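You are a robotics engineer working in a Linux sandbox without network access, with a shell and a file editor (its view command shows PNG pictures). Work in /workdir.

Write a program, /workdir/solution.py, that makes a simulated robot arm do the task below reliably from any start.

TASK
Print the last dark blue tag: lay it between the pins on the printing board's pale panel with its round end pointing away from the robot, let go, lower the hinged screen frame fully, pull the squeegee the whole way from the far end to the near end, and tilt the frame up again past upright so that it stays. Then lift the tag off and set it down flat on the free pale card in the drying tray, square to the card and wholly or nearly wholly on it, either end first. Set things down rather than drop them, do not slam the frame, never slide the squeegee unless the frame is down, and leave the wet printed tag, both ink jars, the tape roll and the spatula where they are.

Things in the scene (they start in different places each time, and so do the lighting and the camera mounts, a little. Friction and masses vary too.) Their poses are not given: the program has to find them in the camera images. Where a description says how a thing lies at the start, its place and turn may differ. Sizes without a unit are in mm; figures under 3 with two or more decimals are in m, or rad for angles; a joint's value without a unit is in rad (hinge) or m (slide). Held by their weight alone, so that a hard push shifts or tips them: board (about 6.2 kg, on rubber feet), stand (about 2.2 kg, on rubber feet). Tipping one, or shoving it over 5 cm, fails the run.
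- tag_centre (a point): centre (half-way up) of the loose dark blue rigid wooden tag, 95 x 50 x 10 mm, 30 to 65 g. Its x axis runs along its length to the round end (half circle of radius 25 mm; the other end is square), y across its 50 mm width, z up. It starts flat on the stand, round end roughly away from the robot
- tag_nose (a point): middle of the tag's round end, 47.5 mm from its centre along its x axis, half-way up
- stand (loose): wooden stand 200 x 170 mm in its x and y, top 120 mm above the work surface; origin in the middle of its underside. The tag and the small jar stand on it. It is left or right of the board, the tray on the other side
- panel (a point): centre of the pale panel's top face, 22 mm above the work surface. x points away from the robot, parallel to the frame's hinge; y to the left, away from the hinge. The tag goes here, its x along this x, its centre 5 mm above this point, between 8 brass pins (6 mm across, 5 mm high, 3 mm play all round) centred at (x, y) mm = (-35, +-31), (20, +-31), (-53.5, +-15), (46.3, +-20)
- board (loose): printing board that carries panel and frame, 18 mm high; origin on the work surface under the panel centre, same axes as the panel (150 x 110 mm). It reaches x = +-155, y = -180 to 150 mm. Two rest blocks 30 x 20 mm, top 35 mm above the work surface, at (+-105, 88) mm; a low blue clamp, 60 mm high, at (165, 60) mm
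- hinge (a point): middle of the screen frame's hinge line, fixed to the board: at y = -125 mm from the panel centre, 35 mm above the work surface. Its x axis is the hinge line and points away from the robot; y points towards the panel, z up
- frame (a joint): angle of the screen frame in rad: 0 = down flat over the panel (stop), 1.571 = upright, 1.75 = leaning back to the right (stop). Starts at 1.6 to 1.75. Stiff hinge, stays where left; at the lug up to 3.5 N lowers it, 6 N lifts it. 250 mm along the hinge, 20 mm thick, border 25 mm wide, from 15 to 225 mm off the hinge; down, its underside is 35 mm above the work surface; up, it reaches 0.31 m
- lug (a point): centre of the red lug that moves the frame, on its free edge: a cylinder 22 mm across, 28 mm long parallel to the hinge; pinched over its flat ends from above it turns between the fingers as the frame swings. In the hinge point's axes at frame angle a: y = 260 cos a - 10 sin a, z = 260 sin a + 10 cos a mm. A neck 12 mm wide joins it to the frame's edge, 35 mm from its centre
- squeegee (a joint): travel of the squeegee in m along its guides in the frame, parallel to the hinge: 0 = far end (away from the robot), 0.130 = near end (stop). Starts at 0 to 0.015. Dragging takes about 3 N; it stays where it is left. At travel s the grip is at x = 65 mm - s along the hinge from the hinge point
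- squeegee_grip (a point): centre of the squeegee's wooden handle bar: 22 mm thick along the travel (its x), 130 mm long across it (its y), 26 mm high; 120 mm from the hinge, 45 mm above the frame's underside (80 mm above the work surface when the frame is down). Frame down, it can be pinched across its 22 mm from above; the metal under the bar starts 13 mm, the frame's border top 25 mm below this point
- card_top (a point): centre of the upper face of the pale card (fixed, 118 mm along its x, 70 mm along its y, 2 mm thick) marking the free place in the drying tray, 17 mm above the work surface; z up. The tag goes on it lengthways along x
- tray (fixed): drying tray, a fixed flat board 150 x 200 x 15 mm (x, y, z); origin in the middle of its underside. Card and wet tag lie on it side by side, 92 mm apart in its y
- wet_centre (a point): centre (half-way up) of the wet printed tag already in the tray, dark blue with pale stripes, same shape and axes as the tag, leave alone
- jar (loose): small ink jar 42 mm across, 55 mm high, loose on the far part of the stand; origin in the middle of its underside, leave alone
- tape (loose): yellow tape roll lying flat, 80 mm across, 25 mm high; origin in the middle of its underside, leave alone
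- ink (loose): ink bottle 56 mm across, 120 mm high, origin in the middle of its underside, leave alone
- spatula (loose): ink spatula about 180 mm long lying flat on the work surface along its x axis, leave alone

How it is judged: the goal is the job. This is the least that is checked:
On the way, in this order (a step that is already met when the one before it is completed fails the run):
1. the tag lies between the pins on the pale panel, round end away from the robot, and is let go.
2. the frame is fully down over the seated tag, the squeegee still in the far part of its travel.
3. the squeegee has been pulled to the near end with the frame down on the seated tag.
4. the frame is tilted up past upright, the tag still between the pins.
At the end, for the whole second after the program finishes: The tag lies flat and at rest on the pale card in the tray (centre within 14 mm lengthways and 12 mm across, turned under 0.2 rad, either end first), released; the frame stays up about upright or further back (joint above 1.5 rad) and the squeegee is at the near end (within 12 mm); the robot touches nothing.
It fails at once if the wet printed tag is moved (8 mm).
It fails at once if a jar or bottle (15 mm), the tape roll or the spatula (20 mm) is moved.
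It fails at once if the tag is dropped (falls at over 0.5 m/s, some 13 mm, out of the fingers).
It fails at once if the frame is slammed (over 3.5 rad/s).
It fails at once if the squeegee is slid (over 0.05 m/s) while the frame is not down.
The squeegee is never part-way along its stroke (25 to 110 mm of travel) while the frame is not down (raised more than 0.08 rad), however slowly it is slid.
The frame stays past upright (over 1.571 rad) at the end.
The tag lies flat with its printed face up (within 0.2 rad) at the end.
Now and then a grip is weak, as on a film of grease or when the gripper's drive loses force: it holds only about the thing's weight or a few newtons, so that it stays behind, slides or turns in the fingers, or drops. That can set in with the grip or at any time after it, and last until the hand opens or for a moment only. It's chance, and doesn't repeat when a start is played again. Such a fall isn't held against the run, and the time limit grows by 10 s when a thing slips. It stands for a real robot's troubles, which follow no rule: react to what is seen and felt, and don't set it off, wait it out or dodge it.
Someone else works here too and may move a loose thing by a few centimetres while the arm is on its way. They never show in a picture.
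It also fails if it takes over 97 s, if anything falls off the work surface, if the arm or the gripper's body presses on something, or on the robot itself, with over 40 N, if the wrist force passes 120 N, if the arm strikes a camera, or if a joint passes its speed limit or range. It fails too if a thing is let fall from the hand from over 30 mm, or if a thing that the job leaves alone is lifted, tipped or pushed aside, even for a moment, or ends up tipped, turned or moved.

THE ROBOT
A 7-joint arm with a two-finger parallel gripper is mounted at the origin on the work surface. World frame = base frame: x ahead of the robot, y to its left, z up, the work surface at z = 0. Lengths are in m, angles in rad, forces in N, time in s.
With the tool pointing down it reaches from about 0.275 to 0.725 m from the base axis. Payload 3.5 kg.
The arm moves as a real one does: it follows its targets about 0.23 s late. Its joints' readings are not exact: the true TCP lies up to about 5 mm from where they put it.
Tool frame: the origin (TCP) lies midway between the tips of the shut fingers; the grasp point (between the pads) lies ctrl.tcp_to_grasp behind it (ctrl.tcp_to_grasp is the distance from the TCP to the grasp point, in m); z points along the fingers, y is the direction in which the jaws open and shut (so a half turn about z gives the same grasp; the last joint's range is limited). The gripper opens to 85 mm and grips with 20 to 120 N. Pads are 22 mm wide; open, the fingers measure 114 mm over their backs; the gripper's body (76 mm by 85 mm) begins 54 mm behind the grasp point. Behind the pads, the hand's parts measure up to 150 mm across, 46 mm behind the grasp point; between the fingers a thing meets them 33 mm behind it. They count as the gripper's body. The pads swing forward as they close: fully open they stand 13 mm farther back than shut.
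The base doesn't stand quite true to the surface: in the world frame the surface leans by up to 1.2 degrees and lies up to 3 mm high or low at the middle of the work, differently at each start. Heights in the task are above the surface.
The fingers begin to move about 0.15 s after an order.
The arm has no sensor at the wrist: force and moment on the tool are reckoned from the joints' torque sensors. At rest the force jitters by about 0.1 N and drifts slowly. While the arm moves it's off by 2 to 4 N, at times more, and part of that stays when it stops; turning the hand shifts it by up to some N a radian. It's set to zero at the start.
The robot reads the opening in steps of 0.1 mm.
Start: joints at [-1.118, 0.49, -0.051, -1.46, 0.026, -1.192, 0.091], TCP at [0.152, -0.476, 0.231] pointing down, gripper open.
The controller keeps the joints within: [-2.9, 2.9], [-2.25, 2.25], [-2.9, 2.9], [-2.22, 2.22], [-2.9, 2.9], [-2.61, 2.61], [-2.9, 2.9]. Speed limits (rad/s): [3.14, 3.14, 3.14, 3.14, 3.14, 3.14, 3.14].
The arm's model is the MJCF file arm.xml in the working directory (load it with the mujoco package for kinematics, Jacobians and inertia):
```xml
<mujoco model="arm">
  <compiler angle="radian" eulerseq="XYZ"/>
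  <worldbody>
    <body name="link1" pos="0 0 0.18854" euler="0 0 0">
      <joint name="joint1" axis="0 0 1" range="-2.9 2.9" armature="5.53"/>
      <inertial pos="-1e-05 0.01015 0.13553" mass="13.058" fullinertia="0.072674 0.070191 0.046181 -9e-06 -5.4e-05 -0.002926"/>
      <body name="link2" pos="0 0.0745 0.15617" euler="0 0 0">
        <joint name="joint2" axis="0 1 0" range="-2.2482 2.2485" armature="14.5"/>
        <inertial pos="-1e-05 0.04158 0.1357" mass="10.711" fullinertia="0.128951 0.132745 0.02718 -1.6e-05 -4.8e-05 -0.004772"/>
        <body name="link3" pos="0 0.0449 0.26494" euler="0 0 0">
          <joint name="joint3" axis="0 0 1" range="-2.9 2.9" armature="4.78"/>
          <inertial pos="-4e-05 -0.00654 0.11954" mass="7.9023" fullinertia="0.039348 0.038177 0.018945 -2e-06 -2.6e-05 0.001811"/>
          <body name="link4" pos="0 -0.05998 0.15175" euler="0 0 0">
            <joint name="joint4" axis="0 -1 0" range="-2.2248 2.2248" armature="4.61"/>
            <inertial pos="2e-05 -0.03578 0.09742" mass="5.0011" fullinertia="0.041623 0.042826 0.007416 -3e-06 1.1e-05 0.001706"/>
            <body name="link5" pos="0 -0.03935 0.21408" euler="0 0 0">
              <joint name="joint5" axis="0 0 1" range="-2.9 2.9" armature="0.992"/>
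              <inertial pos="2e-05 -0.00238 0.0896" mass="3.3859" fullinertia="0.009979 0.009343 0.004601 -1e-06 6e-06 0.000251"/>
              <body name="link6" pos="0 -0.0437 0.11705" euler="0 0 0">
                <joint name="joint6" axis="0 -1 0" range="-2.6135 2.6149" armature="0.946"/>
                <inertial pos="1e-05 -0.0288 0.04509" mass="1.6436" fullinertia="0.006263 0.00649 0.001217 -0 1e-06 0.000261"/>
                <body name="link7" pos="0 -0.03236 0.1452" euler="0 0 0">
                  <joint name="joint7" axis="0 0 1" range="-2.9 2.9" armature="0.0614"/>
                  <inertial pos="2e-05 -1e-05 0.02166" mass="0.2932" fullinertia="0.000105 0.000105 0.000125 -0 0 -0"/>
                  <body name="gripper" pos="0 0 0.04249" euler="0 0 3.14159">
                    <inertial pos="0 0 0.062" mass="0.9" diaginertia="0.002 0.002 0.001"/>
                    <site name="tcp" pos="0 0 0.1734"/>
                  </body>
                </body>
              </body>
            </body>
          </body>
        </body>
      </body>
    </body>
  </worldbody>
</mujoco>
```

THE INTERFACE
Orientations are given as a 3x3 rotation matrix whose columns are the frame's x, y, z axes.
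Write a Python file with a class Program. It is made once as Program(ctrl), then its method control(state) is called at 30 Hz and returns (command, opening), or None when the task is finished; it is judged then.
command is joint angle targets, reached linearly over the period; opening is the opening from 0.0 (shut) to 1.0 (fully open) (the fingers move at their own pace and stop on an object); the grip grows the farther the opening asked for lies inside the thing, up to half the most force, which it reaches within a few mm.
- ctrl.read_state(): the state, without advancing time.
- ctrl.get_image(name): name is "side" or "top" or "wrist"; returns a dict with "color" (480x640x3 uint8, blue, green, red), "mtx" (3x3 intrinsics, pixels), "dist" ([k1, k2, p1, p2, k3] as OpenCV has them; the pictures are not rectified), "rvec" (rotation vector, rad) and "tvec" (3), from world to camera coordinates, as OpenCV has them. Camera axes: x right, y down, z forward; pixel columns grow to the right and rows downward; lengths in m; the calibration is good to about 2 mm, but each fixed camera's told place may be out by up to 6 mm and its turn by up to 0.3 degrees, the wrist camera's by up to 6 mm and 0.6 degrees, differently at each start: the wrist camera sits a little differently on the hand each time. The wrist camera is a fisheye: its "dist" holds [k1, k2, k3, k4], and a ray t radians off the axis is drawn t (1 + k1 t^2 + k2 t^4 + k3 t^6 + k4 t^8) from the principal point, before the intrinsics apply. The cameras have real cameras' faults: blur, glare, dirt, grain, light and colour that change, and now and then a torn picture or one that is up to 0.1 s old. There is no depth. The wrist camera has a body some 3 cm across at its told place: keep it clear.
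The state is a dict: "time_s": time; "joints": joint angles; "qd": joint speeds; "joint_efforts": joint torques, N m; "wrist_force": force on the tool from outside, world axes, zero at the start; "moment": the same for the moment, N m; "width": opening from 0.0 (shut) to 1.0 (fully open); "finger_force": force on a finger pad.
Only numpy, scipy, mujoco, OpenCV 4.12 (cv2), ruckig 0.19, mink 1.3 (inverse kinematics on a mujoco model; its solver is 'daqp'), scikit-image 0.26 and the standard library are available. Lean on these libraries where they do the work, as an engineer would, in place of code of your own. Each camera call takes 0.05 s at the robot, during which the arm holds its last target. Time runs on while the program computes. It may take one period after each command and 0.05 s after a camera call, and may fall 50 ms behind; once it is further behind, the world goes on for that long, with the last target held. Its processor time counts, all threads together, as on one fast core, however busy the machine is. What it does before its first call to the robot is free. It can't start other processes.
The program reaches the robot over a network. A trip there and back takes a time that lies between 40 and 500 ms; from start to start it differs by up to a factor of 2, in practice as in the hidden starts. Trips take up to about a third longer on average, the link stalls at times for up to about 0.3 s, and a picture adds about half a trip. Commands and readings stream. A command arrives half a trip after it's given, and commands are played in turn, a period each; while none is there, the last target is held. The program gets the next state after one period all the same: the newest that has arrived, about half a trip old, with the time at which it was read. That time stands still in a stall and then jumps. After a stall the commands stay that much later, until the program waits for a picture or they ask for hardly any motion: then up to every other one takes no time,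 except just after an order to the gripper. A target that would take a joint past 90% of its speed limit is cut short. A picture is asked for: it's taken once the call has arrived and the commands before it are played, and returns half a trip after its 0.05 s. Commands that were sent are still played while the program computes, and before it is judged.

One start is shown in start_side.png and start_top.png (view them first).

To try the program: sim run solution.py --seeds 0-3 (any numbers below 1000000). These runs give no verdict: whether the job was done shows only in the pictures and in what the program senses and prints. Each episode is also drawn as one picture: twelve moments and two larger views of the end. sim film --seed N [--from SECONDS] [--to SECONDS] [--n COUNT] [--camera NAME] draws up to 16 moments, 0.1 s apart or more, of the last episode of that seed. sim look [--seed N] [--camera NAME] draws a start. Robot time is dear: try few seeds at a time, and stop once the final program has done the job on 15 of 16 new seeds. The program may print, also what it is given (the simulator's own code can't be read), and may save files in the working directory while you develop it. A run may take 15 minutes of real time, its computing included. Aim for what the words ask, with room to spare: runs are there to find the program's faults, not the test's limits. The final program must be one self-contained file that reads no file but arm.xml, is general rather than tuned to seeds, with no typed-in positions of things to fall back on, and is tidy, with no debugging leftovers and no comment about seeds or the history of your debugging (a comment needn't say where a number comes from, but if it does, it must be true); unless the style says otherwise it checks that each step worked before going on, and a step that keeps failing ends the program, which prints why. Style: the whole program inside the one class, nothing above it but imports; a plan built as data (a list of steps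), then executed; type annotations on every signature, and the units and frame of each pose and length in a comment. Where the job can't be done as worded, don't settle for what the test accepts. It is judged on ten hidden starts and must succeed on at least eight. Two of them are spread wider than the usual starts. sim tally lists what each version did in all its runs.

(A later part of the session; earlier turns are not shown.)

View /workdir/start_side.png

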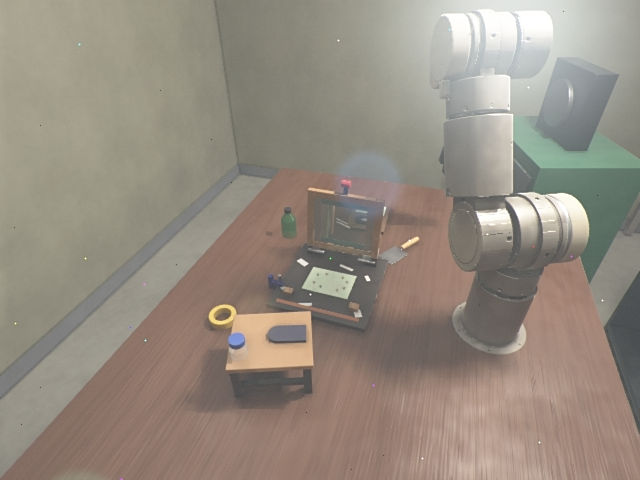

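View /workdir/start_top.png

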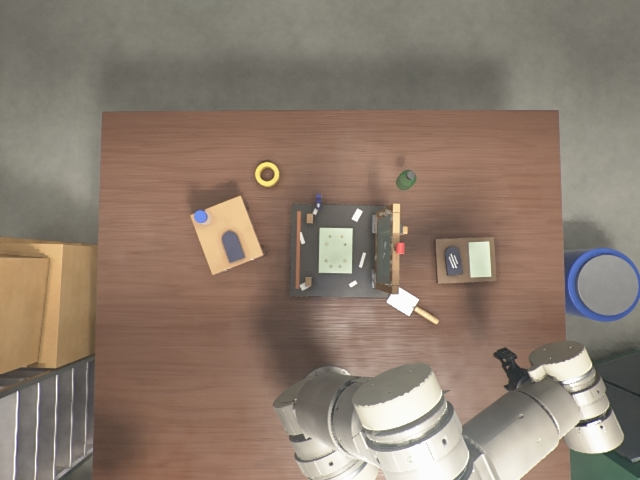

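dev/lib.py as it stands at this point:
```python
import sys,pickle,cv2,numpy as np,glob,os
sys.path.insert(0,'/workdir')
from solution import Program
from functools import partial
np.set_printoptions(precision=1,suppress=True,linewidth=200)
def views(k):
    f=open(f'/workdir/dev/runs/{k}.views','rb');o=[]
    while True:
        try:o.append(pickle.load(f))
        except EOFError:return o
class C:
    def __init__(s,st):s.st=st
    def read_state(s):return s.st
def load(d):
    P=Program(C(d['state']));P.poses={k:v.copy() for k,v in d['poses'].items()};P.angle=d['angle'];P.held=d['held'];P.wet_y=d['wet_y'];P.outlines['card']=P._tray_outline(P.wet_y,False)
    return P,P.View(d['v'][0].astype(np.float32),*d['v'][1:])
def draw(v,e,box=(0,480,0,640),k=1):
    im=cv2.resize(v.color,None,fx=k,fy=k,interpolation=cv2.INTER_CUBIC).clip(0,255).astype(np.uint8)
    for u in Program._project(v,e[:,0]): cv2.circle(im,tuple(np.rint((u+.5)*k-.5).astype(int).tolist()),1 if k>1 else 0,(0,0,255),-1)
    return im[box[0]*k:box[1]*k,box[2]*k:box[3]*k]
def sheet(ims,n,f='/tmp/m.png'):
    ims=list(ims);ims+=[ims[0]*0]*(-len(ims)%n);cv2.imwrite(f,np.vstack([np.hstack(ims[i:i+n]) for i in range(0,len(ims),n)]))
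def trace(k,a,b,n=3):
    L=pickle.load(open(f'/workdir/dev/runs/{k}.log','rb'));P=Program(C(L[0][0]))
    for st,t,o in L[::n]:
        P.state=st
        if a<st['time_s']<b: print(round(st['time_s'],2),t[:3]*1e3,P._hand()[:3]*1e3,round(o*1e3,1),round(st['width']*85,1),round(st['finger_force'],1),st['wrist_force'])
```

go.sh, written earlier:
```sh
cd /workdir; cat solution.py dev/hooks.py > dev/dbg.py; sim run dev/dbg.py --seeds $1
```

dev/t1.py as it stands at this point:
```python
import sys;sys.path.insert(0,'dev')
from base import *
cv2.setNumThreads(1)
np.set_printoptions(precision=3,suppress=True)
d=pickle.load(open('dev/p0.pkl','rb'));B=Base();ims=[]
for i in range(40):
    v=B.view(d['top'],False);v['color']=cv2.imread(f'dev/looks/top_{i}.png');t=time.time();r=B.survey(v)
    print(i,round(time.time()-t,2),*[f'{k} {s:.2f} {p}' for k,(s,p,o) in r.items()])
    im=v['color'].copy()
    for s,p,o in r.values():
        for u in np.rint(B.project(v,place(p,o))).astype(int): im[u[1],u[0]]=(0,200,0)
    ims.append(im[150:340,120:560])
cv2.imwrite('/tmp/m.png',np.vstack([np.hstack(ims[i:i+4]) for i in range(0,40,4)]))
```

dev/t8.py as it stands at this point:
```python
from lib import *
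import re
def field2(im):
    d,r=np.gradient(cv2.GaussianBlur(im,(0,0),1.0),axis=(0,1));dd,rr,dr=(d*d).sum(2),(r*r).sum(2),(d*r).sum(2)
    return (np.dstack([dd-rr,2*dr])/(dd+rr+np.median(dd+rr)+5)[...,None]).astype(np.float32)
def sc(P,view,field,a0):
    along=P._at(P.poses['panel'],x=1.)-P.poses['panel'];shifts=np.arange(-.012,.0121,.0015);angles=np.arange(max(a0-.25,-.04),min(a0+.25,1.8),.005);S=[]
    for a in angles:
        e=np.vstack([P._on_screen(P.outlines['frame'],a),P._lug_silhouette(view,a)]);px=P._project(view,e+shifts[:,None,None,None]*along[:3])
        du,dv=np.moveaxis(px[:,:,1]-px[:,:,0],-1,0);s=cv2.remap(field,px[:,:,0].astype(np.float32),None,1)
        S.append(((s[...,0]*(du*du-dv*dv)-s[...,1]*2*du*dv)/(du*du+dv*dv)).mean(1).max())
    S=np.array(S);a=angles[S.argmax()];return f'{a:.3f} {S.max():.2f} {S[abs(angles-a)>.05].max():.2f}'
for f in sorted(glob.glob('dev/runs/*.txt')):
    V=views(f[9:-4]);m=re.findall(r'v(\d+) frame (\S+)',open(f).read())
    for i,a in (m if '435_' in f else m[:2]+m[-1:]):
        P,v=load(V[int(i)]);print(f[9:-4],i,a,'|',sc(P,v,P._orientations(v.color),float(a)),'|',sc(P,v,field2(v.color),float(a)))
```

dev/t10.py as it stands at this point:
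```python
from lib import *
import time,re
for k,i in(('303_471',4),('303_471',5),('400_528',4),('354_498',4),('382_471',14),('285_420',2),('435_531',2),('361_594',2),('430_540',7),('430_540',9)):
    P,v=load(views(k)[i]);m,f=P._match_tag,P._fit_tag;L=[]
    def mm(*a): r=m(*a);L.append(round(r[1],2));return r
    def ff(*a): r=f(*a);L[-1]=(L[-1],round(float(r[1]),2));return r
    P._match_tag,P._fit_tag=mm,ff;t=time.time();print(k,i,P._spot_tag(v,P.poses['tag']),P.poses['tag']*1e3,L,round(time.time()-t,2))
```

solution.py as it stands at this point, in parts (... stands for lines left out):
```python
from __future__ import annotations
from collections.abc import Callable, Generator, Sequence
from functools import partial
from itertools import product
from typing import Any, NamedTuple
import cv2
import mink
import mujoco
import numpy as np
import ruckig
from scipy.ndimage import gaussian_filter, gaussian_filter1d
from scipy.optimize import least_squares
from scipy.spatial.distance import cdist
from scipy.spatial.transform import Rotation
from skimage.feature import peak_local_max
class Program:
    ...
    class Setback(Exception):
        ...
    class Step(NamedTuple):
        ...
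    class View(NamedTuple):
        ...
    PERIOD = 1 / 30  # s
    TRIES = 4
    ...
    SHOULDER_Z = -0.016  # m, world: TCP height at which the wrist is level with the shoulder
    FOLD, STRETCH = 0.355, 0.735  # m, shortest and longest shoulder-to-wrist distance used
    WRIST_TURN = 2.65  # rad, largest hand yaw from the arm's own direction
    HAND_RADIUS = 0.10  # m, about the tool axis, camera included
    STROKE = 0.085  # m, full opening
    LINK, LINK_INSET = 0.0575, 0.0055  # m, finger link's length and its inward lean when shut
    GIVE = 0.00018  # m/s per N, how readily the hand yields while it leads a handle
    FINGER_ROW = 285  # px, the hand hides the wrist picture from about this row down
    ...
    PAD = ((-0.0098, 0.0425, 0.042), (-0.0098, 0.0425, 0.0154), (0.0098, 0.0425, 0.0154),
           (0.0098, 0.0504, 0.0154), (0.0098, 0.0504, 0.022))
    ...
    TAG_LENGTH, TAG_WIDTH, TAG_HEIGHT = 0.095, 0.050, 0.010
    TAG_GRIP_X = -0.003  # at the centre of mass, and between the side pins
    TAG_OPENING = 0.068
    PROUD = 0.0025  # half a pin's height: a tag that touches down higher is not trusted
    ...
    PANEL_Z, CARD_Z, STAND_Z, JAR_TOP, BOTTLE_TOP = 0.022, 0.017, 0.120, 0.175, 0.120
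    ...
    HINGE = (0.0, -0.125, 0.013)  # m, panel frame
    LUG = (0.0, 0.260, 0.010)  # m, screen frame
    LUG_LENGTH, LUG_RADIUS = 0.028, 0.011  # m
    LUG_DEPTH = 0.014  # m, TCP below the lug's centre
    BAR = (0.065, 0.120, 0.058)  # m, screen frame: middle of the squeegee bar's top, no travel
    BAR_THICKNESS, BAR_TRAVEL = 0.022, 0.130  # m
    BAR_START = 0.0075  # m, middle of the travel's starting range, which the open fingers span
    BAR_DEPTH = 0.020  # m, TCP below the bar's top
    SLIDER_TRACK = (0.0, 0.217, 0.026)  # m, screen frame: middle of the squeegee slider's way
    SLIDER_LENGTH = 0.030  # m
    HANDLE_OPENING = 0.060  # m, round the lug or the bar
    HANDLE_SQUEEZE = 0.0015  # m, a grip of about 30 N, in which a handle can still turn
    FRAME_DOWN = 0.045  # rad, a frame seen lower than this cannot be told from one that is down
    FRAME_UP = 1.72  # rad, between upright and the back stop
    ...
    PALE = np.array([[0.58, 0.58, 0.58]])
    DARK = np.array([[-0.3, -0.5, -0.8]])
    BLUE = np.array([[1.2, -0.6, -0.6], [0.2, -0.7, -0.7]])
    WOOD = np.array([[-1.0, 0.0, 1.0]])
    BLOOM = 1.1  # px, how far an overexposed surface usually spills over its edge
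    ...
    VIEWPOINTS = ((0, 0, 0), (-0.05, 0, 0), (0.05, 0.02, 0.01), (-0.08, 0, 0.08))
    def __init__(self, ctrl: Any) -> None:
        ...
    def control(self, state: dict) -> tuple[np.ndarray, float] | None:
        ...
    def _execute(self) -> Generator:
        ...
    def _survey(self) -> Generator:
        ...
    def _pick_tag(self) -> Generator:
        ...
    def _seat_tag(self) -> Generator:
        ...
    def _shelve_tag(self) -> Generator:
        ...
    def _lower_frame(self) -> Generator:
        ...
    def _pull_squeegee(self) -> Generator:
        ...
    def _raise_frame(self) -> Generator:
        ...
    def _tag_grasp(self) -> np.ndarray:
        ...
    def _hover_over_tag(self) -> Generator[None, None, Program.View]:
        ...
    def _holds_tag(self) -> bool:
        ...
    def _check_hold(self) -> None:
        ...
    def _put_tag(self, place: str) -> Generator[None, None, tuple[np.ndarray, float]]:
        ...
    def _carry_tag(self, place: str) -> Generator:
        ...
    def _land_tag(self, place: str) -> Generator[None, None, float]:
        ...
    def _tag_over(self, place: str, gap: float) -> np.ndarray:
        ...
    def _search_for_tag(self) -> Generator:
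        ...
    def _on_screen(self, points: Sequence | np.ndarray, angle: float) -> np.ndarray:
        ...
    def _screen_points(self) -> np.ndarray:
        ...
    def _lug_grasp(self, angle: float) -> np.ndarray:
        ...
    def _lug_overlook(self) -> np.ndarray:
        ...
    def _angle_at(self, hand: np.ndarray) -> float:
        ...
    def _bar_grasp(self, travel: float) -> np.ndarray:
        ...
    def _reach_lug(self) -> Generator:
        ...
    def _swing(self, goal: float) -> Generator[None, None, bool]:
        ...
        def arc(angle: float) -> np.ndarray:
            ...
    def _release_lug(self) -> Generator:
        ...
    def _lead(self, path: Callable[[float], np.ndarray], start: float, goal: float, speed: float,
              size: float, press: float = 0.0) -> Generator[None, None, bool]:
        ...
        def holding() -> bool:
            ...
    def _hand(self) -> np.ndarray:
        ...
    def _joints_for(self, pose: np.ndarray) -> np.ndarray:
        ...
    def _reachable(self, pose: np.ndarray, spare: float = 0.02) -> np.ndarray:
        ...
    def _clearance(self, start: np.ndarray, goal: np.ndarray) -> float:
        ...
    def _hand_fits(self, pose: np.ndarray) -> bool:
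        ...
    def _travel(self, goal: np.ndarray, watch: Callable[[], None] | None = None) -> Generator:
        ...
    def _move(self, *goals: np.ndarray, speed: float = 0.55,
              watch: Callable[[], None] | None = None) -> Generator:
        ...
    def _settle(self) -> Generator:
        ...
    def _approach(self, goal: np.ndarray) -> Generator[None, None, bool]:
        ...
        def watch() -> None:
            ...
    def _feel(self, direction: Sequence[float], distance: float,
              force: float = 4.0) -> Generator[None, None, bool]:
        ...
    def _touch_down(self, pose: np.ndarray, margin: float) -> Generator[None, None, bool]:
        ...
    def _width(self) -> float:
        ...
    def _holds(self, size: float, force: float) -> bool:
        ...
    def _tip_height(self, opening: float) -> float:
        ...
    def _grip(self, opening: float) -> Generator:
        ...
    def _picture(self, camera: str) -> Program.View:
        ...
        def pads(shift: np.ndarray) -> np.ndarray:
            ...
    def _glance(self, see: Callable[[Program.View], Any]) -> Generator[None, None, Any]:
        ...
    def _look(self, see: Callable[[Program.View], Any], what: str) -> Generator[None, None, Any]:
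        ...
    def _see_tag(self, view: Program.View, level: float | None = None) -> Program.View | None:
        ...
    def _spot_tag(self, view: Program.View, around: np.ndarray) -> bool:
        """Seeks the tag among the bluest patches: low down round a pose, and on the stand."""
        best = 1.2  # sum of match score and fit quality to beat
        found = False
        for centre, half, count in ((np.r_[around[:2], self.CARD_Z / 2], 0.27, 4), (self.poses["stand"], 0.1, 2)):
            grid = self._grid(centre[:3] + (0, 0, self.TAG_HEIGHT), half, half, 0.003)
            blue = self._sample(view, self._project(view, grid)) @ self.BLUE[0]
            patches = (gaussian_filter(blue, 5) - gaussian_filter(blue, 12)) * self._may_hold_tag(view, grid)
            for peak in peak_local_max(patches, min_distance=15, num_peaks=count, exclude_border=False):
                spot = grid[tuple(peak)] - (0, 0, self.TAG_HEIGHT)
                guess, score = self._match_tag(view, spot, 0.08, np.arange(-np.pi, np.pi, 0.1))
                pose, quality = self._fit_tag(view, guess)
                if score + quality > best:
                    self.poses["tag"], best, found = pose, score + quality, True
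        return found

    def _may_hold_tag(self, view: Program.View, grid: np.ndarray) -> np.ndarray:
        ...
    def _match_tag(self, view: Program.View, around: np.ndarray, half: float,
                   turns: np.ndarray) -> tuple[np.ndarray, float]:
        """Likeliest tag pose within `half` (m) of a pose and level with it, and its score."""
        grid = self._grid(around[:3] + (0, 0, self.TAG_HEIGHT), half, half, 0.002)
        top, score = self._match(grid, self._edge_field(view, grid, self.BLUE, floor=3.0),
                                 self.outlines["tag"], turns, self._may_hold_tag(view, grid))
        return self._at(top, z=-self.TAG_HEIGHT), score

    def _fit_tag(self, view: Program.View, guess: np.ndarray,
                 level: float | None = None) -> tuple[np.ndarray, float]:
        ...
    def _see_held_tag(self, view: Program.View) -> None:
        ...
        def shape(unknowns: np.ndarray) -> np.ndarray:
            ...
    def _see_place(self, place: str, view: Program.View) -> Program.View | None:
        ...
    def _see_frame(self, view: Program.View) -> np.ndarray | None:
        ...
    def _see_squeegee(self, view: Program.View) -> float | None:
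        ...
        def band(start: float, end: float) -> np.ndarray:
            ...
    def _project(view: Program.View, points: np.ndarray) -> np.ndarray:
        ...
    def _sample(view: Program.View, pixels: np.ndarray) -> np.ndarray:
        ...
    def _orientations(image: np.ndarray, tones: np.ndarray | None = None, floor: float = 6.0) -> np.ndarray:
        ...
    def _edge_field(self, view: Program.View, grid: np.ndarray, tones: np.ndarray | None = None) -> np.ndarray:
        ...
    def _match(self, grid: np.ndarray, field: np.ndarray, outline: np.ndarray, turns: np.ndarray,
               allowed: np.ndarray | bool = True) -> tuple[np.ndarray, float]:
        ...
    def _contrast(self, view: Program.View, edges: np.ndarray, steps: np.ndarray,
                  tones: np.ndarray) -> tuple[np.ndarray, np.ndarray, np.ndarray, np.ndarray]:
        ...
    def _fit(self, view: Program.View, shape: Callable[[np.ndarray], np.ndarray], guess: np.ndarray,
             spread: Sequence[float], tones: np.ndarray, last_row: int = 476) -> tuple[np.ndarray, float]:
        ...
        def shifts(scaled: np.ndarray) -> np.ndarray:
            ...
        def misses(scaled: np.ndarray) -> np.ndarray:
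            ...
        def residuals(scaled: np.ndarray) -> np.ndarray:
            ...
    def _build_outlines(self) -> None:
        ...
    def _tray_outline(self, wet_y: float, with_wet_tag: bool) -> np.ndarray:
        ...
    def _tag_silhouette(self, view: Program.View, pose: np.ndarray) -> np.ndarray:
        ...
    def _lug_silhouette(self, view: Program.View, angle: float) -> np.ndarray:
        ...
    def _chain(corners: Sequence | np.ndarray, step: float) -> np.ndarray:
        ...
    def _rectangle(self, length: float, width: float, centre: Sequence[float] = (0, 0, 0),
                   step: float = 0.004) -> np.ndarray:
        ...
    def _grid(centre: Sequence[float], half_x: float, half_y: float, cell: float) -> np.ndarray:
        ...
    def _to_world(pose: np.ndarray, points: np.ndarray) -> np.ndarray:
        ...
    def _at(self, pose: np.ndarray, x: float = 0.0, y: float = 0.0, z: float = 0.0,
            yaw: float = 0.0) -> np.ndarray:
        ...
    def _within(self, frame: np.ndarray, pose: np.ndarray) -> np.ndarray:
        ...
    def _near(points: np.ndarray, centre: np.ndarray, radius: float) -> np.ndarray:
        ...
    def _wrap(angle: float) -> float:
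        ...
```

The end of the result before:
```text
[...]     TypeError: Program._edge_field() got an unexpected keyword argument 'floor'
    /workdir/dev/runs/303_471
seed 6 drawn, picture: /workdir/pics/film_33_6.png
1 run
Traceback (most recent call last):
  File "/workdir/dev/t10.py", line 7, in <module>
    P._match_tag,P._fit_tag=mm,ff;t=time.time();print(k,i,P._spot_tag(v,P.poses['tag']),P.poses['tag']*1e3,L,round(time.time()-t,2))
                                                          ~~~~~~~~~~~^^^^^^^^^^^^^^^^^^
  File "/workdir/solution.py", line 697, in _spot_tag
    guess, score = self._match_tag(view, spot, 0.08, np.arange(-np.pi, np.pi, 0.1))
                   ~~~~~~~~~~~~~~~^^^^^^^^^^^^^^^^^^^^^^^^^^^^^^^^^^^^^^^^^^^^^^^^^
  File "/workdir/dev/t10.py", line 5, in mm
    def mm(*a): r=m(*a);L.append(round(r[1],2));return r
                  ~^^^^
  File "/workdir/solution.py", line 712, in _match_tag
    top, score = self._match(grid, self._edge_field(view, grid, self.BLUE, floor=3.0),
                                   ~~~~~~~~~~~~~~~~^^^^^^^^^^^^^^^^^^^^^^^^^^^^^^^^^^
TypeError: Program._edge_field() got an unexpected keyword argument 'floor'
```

```bash
cd /workdir; sed -i 's/, self.BLUE, floor=3.0),/, self.BLUE),/' solution.py; rm dev/runs/*; cp dev/old/* dev/runs/; sed -i "s/('303_471',4),('303_471',5),//" dev/t10.py; python dev/t10.py; cat > dev/t11.py <<'E'
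from lib import *
d=pickle.load(open('dev/p0.pkl','rb'))
for f in sorted(glob.glob('dev/runs/*.txt')):
    V=views(f[9:-4]);o=[]
    for i,x in enumerate(V[2:]):
        P,v=load(x)
        if not P._hand_fits(P._hand()): o.append(i+2)
    P,v=load(V[2]);print(f,o,P._hand_fits(P._tag_grasp()),P._see_tag(v) is not None)
E
python dev/t11.py
```

```text
400_528 4 True [ 441.4  102.2   16.7 -168.2] [(0.54, 0.36), (0.43, 0.53), (0.72, 0.74), (0.41, 0.45), (0.58, 0.55), (0.43, 0.41)] 1.59
354_498 4 False [ 476.8  363.5  128.8 -200.2] [(0.47, 0.1), (0.39, 0.0), (0.34, 0.34), (0.33, 0.0), (0.35, 0.4), (0.33, 0.21)] 1.53
382_471 14 False [562.7  -2.6  25.8  64.3] [(0.49, 0.31), (0.53, 0.62), (0.51, 0.0), (0.13, 0.0), (0.52, 0.0), (0.12, 0.0)] 1.87
285_420 2 True [ 412.   314.6  124.4 -456.8] [(0.44, 0.29), (0.41, 0.32), (0.47, 0.6), (0.44, 0.36), (0.44, 0.35), (0.82, 0.97)] 1.58
435_531 2 True [480.6 449.6 126.9 225.9] [(0.38, 0.47), (0.45, 0.69), (0.34, 0.31), (0.35, 0.41), (0.72, 0.77), (0.64, 0.53)] 1.51
361_594 2 True [ 559.1 -329.5  127.   337.1] [(0.49, 0.29), (0.52, 0.56), (0.42, 0.3), (0.51, 0.54), (0.46, 0.43), (0.79, 0.99)] 1.54
430_540 7 True [457.2 -83.1  28.6 -98.9] [(0.77, 0.92), (0.43, 0.52), (0.44, 0.46), (0.32, 0.0), (0.29, 0.0), (0.31, 0.0)] 1.41
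430_540 9 True [ 406.8 -187.7   13.7  -67.4] [(0.46, 0.82), (0.45, 0.55), (0.32, 0.0), (0.41, 0.52), (0.31, 0.0), (0.44, 0.0)] 1.42
dev/runs/282_480.txt [] True True
dev/runs/285_420.txt [] True True
dev/runs/291_516.txt [] True True
dev/runs/303_384.txt [] True True
dev/runs/339_411.txt [] True True
dev/runs/354_498.txt [] True True
dev/runs/354_570.txt [] True True
dev/runs/361_594.txt [] True True
dev/runs/369_579.txt [] True True
dev/runs/382_471.txt [] True True
dev/runs/391_408.txt [] True True
dev/runs/394_480.txt [] True True
dev/runs/400_528.txt [] True True
dev/runs/406_387.txt [] True True
dev/runs/430_540.txt [] True True
dev/runs/435_531.txt [] True True
dev/runs/439_477.txt [] True True
dev/runs/479_477.txt [] True True
dev/runs/496_447.txt [] True True
```

```bash
cd /workdir; sed -i 's/best = 1.2  #/best = 1.35  #/' solution.py; sed -i "s/('354_498',4),('382_471',14)/('354_498',5),('382_471',15)/" dev/t10.py; python dev/t10.py | head -3 && { rm dev/runs/*; echo "[]" > dev/inj; sh dev/go.sh 49,58,72; echo "[('seat',3.2,49.93,8)]" > dev/inj; sh dev/go.sh 6; grep -E "shape|feel|put|!!" dev/runs/303_47*.txt; }
```

```text
400_528 4 True [ 441.4  102.2   16.7 -168.2] [(0.54, 0.36), (0.43, 0.53), (0.72, 0.74), (0.41, 0.45), (0.58, 0.55), (0.43, 0.41)] 1.65
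354_498 5 True [ 417.3   57.1   19.8 -100.3] [(0.81, 0.74), (0.49, 0.55), (0.44, 0.55), (0.39, 0.48), (0.73, 0.59), (0.36, 0.28)] 1.53
382_471 15 True [ 405.4  435.7   13.7 -130.4] [(0.89, 0.93), (0.37, 0.4), (0.48, 0.49), (0.34, 0.49), (0.3, 0.0), (0.32, 0.0)] 1.47
seed 49: ran (26.9 s, 1.56 s of it while the program computed)
  peaks (forces smoothed over 0.04 s; joint_speed as a share of its limit): {'wrist_N': 41.21, 'joint_speed': 0.63}
  printed:
    /workdir/dev/runs/357_402
    8.8 s: could not pick up the blank tag: the fingertips did not find the surface beside the tag. Trying again.
    14.4 s: could not pick up the blank tag: the fingertips did not find the surface beside the tag. Trying again.
    20.0 s: could not pick up the blank tag: the fingertips did not find the surface beside the tag. Trying again.
    Stopping: could not pick up the blank tag in 4 tries: the fingertips did not find the surface beside the tag.
seed 58: ran (68.4 s, 2.32 s of it while the program computed)
  peaks (forces smoothed over 0.04 s; joint_speed as a share of its limit): {'wrist_N': 31.96, 'joint_speed': 0.56}; upsets: ['board was moved 17 mm at 12.1 s']
  printed:
    /workdir/dev/runs/358_615
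    The tag is printed and lies on the card.
    19.1 put ('panel',) [ 1.3 -0.4  0.  -4.4] 0.2
    66.9 put ('card',) [ 1.3  0.2  0.  -2. ] -1.0
seed 72: ran (75.65 s, 2.01 s of it while the program computed)
  peaks (forces smoothed over 0.04 s; joint_speed as a share of its limit): {'wrist_N': 27.03, 'joint_speed': 0.56}; upsets: ['board was moved 23 mm at 10.6 s']
  printed:
    /workdir/dev/runs/327_597
    57.9 s: could not pick up the printed tag: the fingers have no firm hold of the tag. Trying again.
    The tag is printed and lies on the card.
    17.8 put ('panel',) [ 0.3 -1.   0.   0.9] -0.8
    74.2 put ('card',) [ 0.1 -0.9  0.  -1.7] 1.7
seed 49 drawn, picture: /workdir/pics/film_36_49.png
seed 58 drawn, picture: /workdir/pics/film_36_58.png
seed 72 drawn, picture: /workdir/pics/film_36_72.png
3 run
seed 6: ran (71.21 s, 20.95 s of it while the program computed)
  peaks (forces smoothed over 0.04 s; joint_speed as a share of its limit): {'wrist_N': 14.22, 'joint_speed': 0.6}
  printed:
    /workdir/dev/runs/303_471
    injected ('seat', 3.2, 49.93, 8) 13.4333 [446.9  -8.7  55.5 -56.5]
    13.9 s: could not seat the tag between the pins: the tag slipped out of the fingers. Trying again.
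    25.5 s: could not pick up the blank tag: the tag is nowhere to be seen. Trying again.
    40.9 s: could not pick up the blank tag: the tag is nowhere to be seen. Trying again.
    54.4 s: could not pick up the blank tag: the tag is nowhere to be seen. Trying again.
    Stopping: could not pick up the blank tag in 4 tries: the tag is nowhere to be seen.
seed 6 drawn, picture: /workdir/pics/film_37_6.png
1 run
8.3 feel True [ 0.  0. -8.  0.] [447.6 268.1 119.8 -69.7]
13.9 !! the tag slipped out of the fingers
25.5 !! the tag is nowhere to be seen
40.9 !! the tag is nowhere to be seen
54.4 !! the tag is nowhere to be seen
68.8 !! the tag is nowhere to be seen
```

```bash
cd /workdir; sed -n '10,22p' dev/runs/357_402.txt; sed -n '/!!/,$p' dev/runs/303_471.txt | head -32; cd dev; cp ../arm.xml .; python -c "
from lib import *
V=views('303_471');W=views('357_402');sheet([v['v'][0] for v in V[5:7]+W[2:6]],3);trace('357_402',5.5,8.8,3);trace('327_597',55,58,3)"
```

View /tmp/m.png

```text
4.7   v1 fit pads [-0.2  1.1  0.1] 0.91
4.7   v2 match [ 432.  323.  130. -550.] 0.89
4.7   v2 fit _tag_silhouette [ 432.5  323.3  129.  -529.3] 0.99
5.9   v3 match [ 432.5  321.3  139.  -529.3] 0.82
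5.9   v3 fit _tag_silhouette [ 433.1  323.1  130.  -522.5] 0.98
7.6 approach False
8.5 feel False [ 0.   0.  -1.4  0. ] [ 430.8  324.6  137.1 -522.5]
8.8 !! the fingertips did not find the surface beside the tag
8.8 peakF [11.1  7.1 39. ]
8.8 == pick up the blank tag
10.2   v3 fit pads [-0.6  1.2  0.5] 0.84
10.2   v4 match [ 433.1  321.1  140.  -522.5] 0.91
10.2   v4 fit _tag_silhouette [ 432.5  323.3  129.2 -530.4] 0.99
13.9 !! the tag slipped out of the fingers
13.9 peakF [2.7 3.5 4.9]
13.9 == pick up the blank tag
15.7   v5 fit pads [ 1.8  1.1 -2.8] 0.94
15.7   v6 match [709.2  22.8  18.5 -41.6] 0.34
15.7   v6 fit _tag_silhouette [702.1  23.2  -1.2 -50.1] 0.48
15.7   v6 match [ 715.2  205.8   18.5 3058.4] 0.36
15.7   v6 fit _tag_silhouette [ 719.7  205.9   15.4 3055.1] 0.31
15.7   v6 match [ 227.2 -173.2   18.5  458.4] 0.35
15.7   v6 fit _tag_silhouette [ 226.1 -173.6   14.4  486.9] 0.56
15.7   v6 match [ 730.2  203.8   18.5 -141.6] 0.43
15.7   v6 fit _tag_silhouette [ 732.7  203.1   11.1 -114.4] 0.45
15.7   v6 match [  555.    370.    130.  -1741.6] 0.54
15.7   v6 fit _tag_silhouette [  555.6   366.6   107.3 -1734.3] 0.48
15.7   v6 match [  516.    191.    130.  -3141.6] 0.29
15.7   v6 fit _tag_silhouette [  515.8   189.9   120.  -3082.3] 0.63
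17.6   v6 fit pads [ 3.   1.1 -2.2] 0.88
17.6   v7 match [ 632.1   56.1   18.5 3058.4] 0.23
17.6   v7 fit _tag_silhouette [ 635.4   56.7   11.1 3120.9] 0.57
17.6   v7 match [ 729.1  214.1   18.5 2958.4] 0.42
17.6   v7 fit _tag_silhouette [ 732.3  213.9   12.5 2955.9] 0.52
17.6   v7 match [ 730.1  214.1   18.5 3058.4] 0.58
17.6   v7 fit _tag_silhouette [ 732.3  215.4   13.1 3049.4] 0.55
17.6   v7 match [ 242.1 -173.9   18.5  558.4] 0.33
17.6   v7 fit _tag_silhouette [ 239.6 -173.6   11.8  535.7] 0.57
17.6   v7 match [  531.    193.    130.  -3141.6] 0.29
17.6   v7 fit _tag_silhouette [  526.1   191.7   118.9 -3091.4] 0.7
17.6   v7 match [  554.    373.    130.  -1741.6] 0.45
17.6   v7 fit _tag_silhouette [  554.2   369.9   108.8 -1737.1] 0.31
20.6   v7 fit pads [ 2.6  1.4 -2.5] 0.92
20.6   v8 match [  586.    314.     18.5 -2941.6] 0.44
20.6   v8 fit _tag_silhouette [  586.7   313.5    -2.5 -2935.9] 0.41
5.58 [429.9 324.8 151. ] [426.9 325.8 152.9] 68.0 68.0 0.0 [-0.1 -0.   1.1]
5.68 [429.9 324.8 151. ] [428.5 325.6 152.4] 68.0 68.0 0.0 [-0.7 -0.   0.7]
5.78 [429.9 324.8 151. ] [429.2 325.4 151.9] 68.0 68.0 0.0 [-0.7 -0.2  0.9]
6.16 [430.  324.8 149.1] [430.  324.8 151.1] 68.0 68.0 0.0 [-0.4  0.1  0.9]
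6.26 [430.1 324.7 143.2] [430.  324.8 151. ] 68.0 68.0 0.0 [-0.5  0.2  1. ]
6.35 [430.3 324.6 137.2] [430.7 325.3 150.5] 68.0 68.0 0.0 [-0.8 -0.1  1.2]
6.46 [430.4 324.6 131.3] [431.6 326.  147.3] 68.0 68.0 0.0 [-0.2  0.5  1.1]
6.56 [430.5 324.6 128.7] [430.9 325.1 141.5] 68.0 68.0 0.0 [0.2 0.6 0.9]
6.66 [430.5 324.6 128.7] [430.6 324.6 135.8] 68.0 68.0 0.3 [0.4 0.7 1.8]
6.76 [430.5 324.6 128.8] [431.7 325.1 134. ] 68.0 68.0 12.3 [-6.4 -3.4 25.6]
6.86 [430.6 324.6 132.6] [432.3 325.4 133.5] 68.0 68.0 17.7 [-10.1  -6.1  35.6]
6.95 [430.8 324.6 138. ] [432.5 325.6 133.3] 68.0 68.0 19.5 [-11.   -7.1  39. ]
7.06 [430.8 324.6 138.5] [432.3 325.4 133.4] 68.0 68.0 18.4 [-9.1 -5.9 37.3]
7.16 [430.8 324.6 138.5] [431.3 324.9 134.2] 68.0 68.0 8.2 [-2.2 -1.7 17.4]
7.26 [430.8 324.6 138.5] [430.7 324.4 135. ] 68.0 68.0 3.0 [ 0.3 -0.4  6.4]
7.36 [430.8 324.6 138.5] [430.3 323.9 135.4] 68.0 68.0 1.4 [0.9 0.2 2.9]
7.46 [430.8 324.6 138.5] [430.1 323.8 136. ] 68.0 68.0 0.2 [ 1.4 -0.1  0.1]
7.56 [430.8 324.6 138.5] [430.3 323.9 136.8] 68.0 68.0 0.0 [ 0.9 -0.2 -0.7]
7.66 [430.8 324.6 138.3] [430.6 324.2 137.6] 68.0 68.0 0.0 [ 0.9 -0.4 -0.9]
7.76 [430.8 324.6 137.6] [430.7 324.3 138.1] 68.0 68.0 0.0 [ 0.7 -0.4 -0.9]
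7.85 [430.8 324.6 137.1] [430.8 324.4 138.2] 68.0 68.0 0.0 [ 0.8 -0.5 -1. ]
7.95 [430.8 324.6 137.1] [430.8 324.4 138.2] 68.0 68.0 0.0 [ 0.8 -0.5 -1. ]
8.05 [430.8 324.6 137.1] [430.8 324.4 138.2] 68.0 68.0 0.0 [ 0.7 -0.6 -0.8]
8.16 [430.8 324.6 137.1] [431.2 324.8 138.2] 68.0 68.0 0.0 [ 0.8 -0.8 -0.7]
8.25 [430.8 324.6 137.1] [431.3 324.9 138.2] 68.0 68.0 0.0 [ 0.9 -0.9 -0.8]
8.35 [430.8 324.6 137.1] [431.4 325.  138.2] 68.0 68.0 0.0 [ 0.6 -0.8 -0.8]
8.45 [430.8 324.6 137.1] [431.3 325.1 138.1] 68.0 68.0 0.0 [ 0.8 -0.9 -0.9]
8.56 [430.8 324.6 137.7] [431.4 325.1 138. ] 68.0 68.0 0.0 [ 0.8 -1.  -0.6]
8.65 [430.4 324.7 144.1] [431.2 325.  137.7] 68.0 68.0 0.0 [ 1.  -0.5 -0.6]
8.76 [430.  324.8 150.4] [431.1 324.9 137.5] 68.0 68.0 0.0 [ 1.4 -0.4 -0.6]
55.01 [562.2 -69.1  22.9] [562.6 -68.8  18. ] 68.0 68.0 0.0 [-1.2  2.1  1.8]
55.11 [562.2 -69.1  22.9] [562.  -68.7  19.8] 68.0 68.0 0.0 [-1.1  2.   1.3]
55.21 [562.2 -69.1  22.9] [562.2 -68.8  21.4] 68.0 68.0 0.0 [-1.4  1.8  0.6]
55.31 [562.2 -69.1  22.9] [562.3 -68.8  22.1] 42.0 68.0 0.0 [-1.5  2.1  0.5]
55.41 [562.2 -69.1  22.9] [562.3 -68.8  22.5] 42.0 68.0 0.0 [-1.6  2.1  0.4]
55.51 [562.2 -69.1  22.9] [562.3 -68.8  22.7] 42.0 65.6 0.0 [-1.5  1.7  0. ]
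55.61 [562.2 -69.1  22.9] [562.3 -68.8  22.7] 42.0 51.3 0.0 [-1.5  1.8  0.3]
55.71 [562.2 -69.1  22.9] [562.5 -68.8  23.2] 42.0 47.9 63.6 [-1.7  3.8 16.4]
55.81 [562.2 -69.1  23.5] [562.5 -68.9  23.3] 42.0 47.9 62.2 [-1.8  1.9  4.4]
55.91 [562.2 -69.1  28.4] [562.3 -68.8  23. ] 42.0 49.6 6.8 [-1.3  1.5  1.3]
56.01 [562.2 -69.1  30.9] [562.1 -68.8  23.1] 42.0 49.7 1.2 [-0.8  1.7  1.3]
56.11 [562.2 -69.1  30.9] [561.1 -68.9  24.2] 42.0 49.7 1.1 [-0.7  1.7  0.7]
56.21 [562.2 -69.1  30.9] [561.1 -69.1  27.4] 42.0 49.8 0.5 [-0.6  1.5  0.7]
56.26 [562.2 -69.1  30.9] [561.1 -69.1  28.5] 42.0 49.7 0.6 [-0.7  1.5  0.2]
56.41 [562.2 -69.1  30.8] [561.5 -69.1  30. ] 42.0 49.7 1.1 [-0.9  1.5  0.4]
56.5 [562.2 -69.1  27.2] [561.7 -69.1  30.3] 42.0 49.7 1.1 [-0.7  1.5  0.3]
56.61 [562.2 -69.1  23. ] [561.9 -69.1  30.5] 42.0 49.7 1.1 [-1.   1.3  0.5]
56.7 [562.2 -69.1  22.9] [561.9 -69.2  30.5] 42.0 49.7 1.1 [-1.4  1.6  0.7]
56.81 [562.2 -69.1  22.9] [563.4 -69.2  28.6] 42.0 49.7 1.9 [-1.7  1.7  2.2]
56.91 [562.2 -69.1  22.9] [563.1 -69.2  25.7] 42.0 49.7 1.2 [-1.3  1.1  2.3]
57.01 [562.2 -69.1  22.9] [563.1 -69.2  24.3] 42.0 49.8 1.1 [-1.   1.6  2.4]
57.11 [562.2 -69.1  22.9] [563.2 -69.1  23.8] 42.0 49.8 1.1 [-0.8  1.6  2.5]
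57.21 [562.2 -69.1  22.9] [562.7 -69.1  23.4] 68.0 49.8 1.1 [-0.4  1.4  2. ]
57.31 [562.2 -69.1  22.9] [562.5 -69.2  23.2] 68.0 49.8 1.1 [-0.4  1.4  1.9]
57.41 [562.2 -69.1  22.9] [562.4 -69.1  23.1] 68.0 56.7 0.0 [-0.4  1.6  2.1]
57.51 [562.2 -69.1  22.9] [562.3 -69.1  23. ] 68.0 67.8 0.0 [-0.3  1.7  2. ]
57.61 [562.2 -69.1  24.9] [562.3 -69.1  22.9] 68.0 68.0 0.0 [-0.4  1.5  1.8]
57.71 [562.2 -69.2  35. ] [562.3 -69.2  22.9] 68.0 68.0 0.0 [-0.3  1.6  2. ]
57.81 [562.2 -69.2  45.5] [562.3 -69.1  22.9] 68.0 68.0 0.0 [-0.1  1.3  1.8]
57.91 [562.2 -69.2  47.8] [560.  -69.   25.1] 68.0 68.0 0.0 [-0.1  1.9 -0.8]
```

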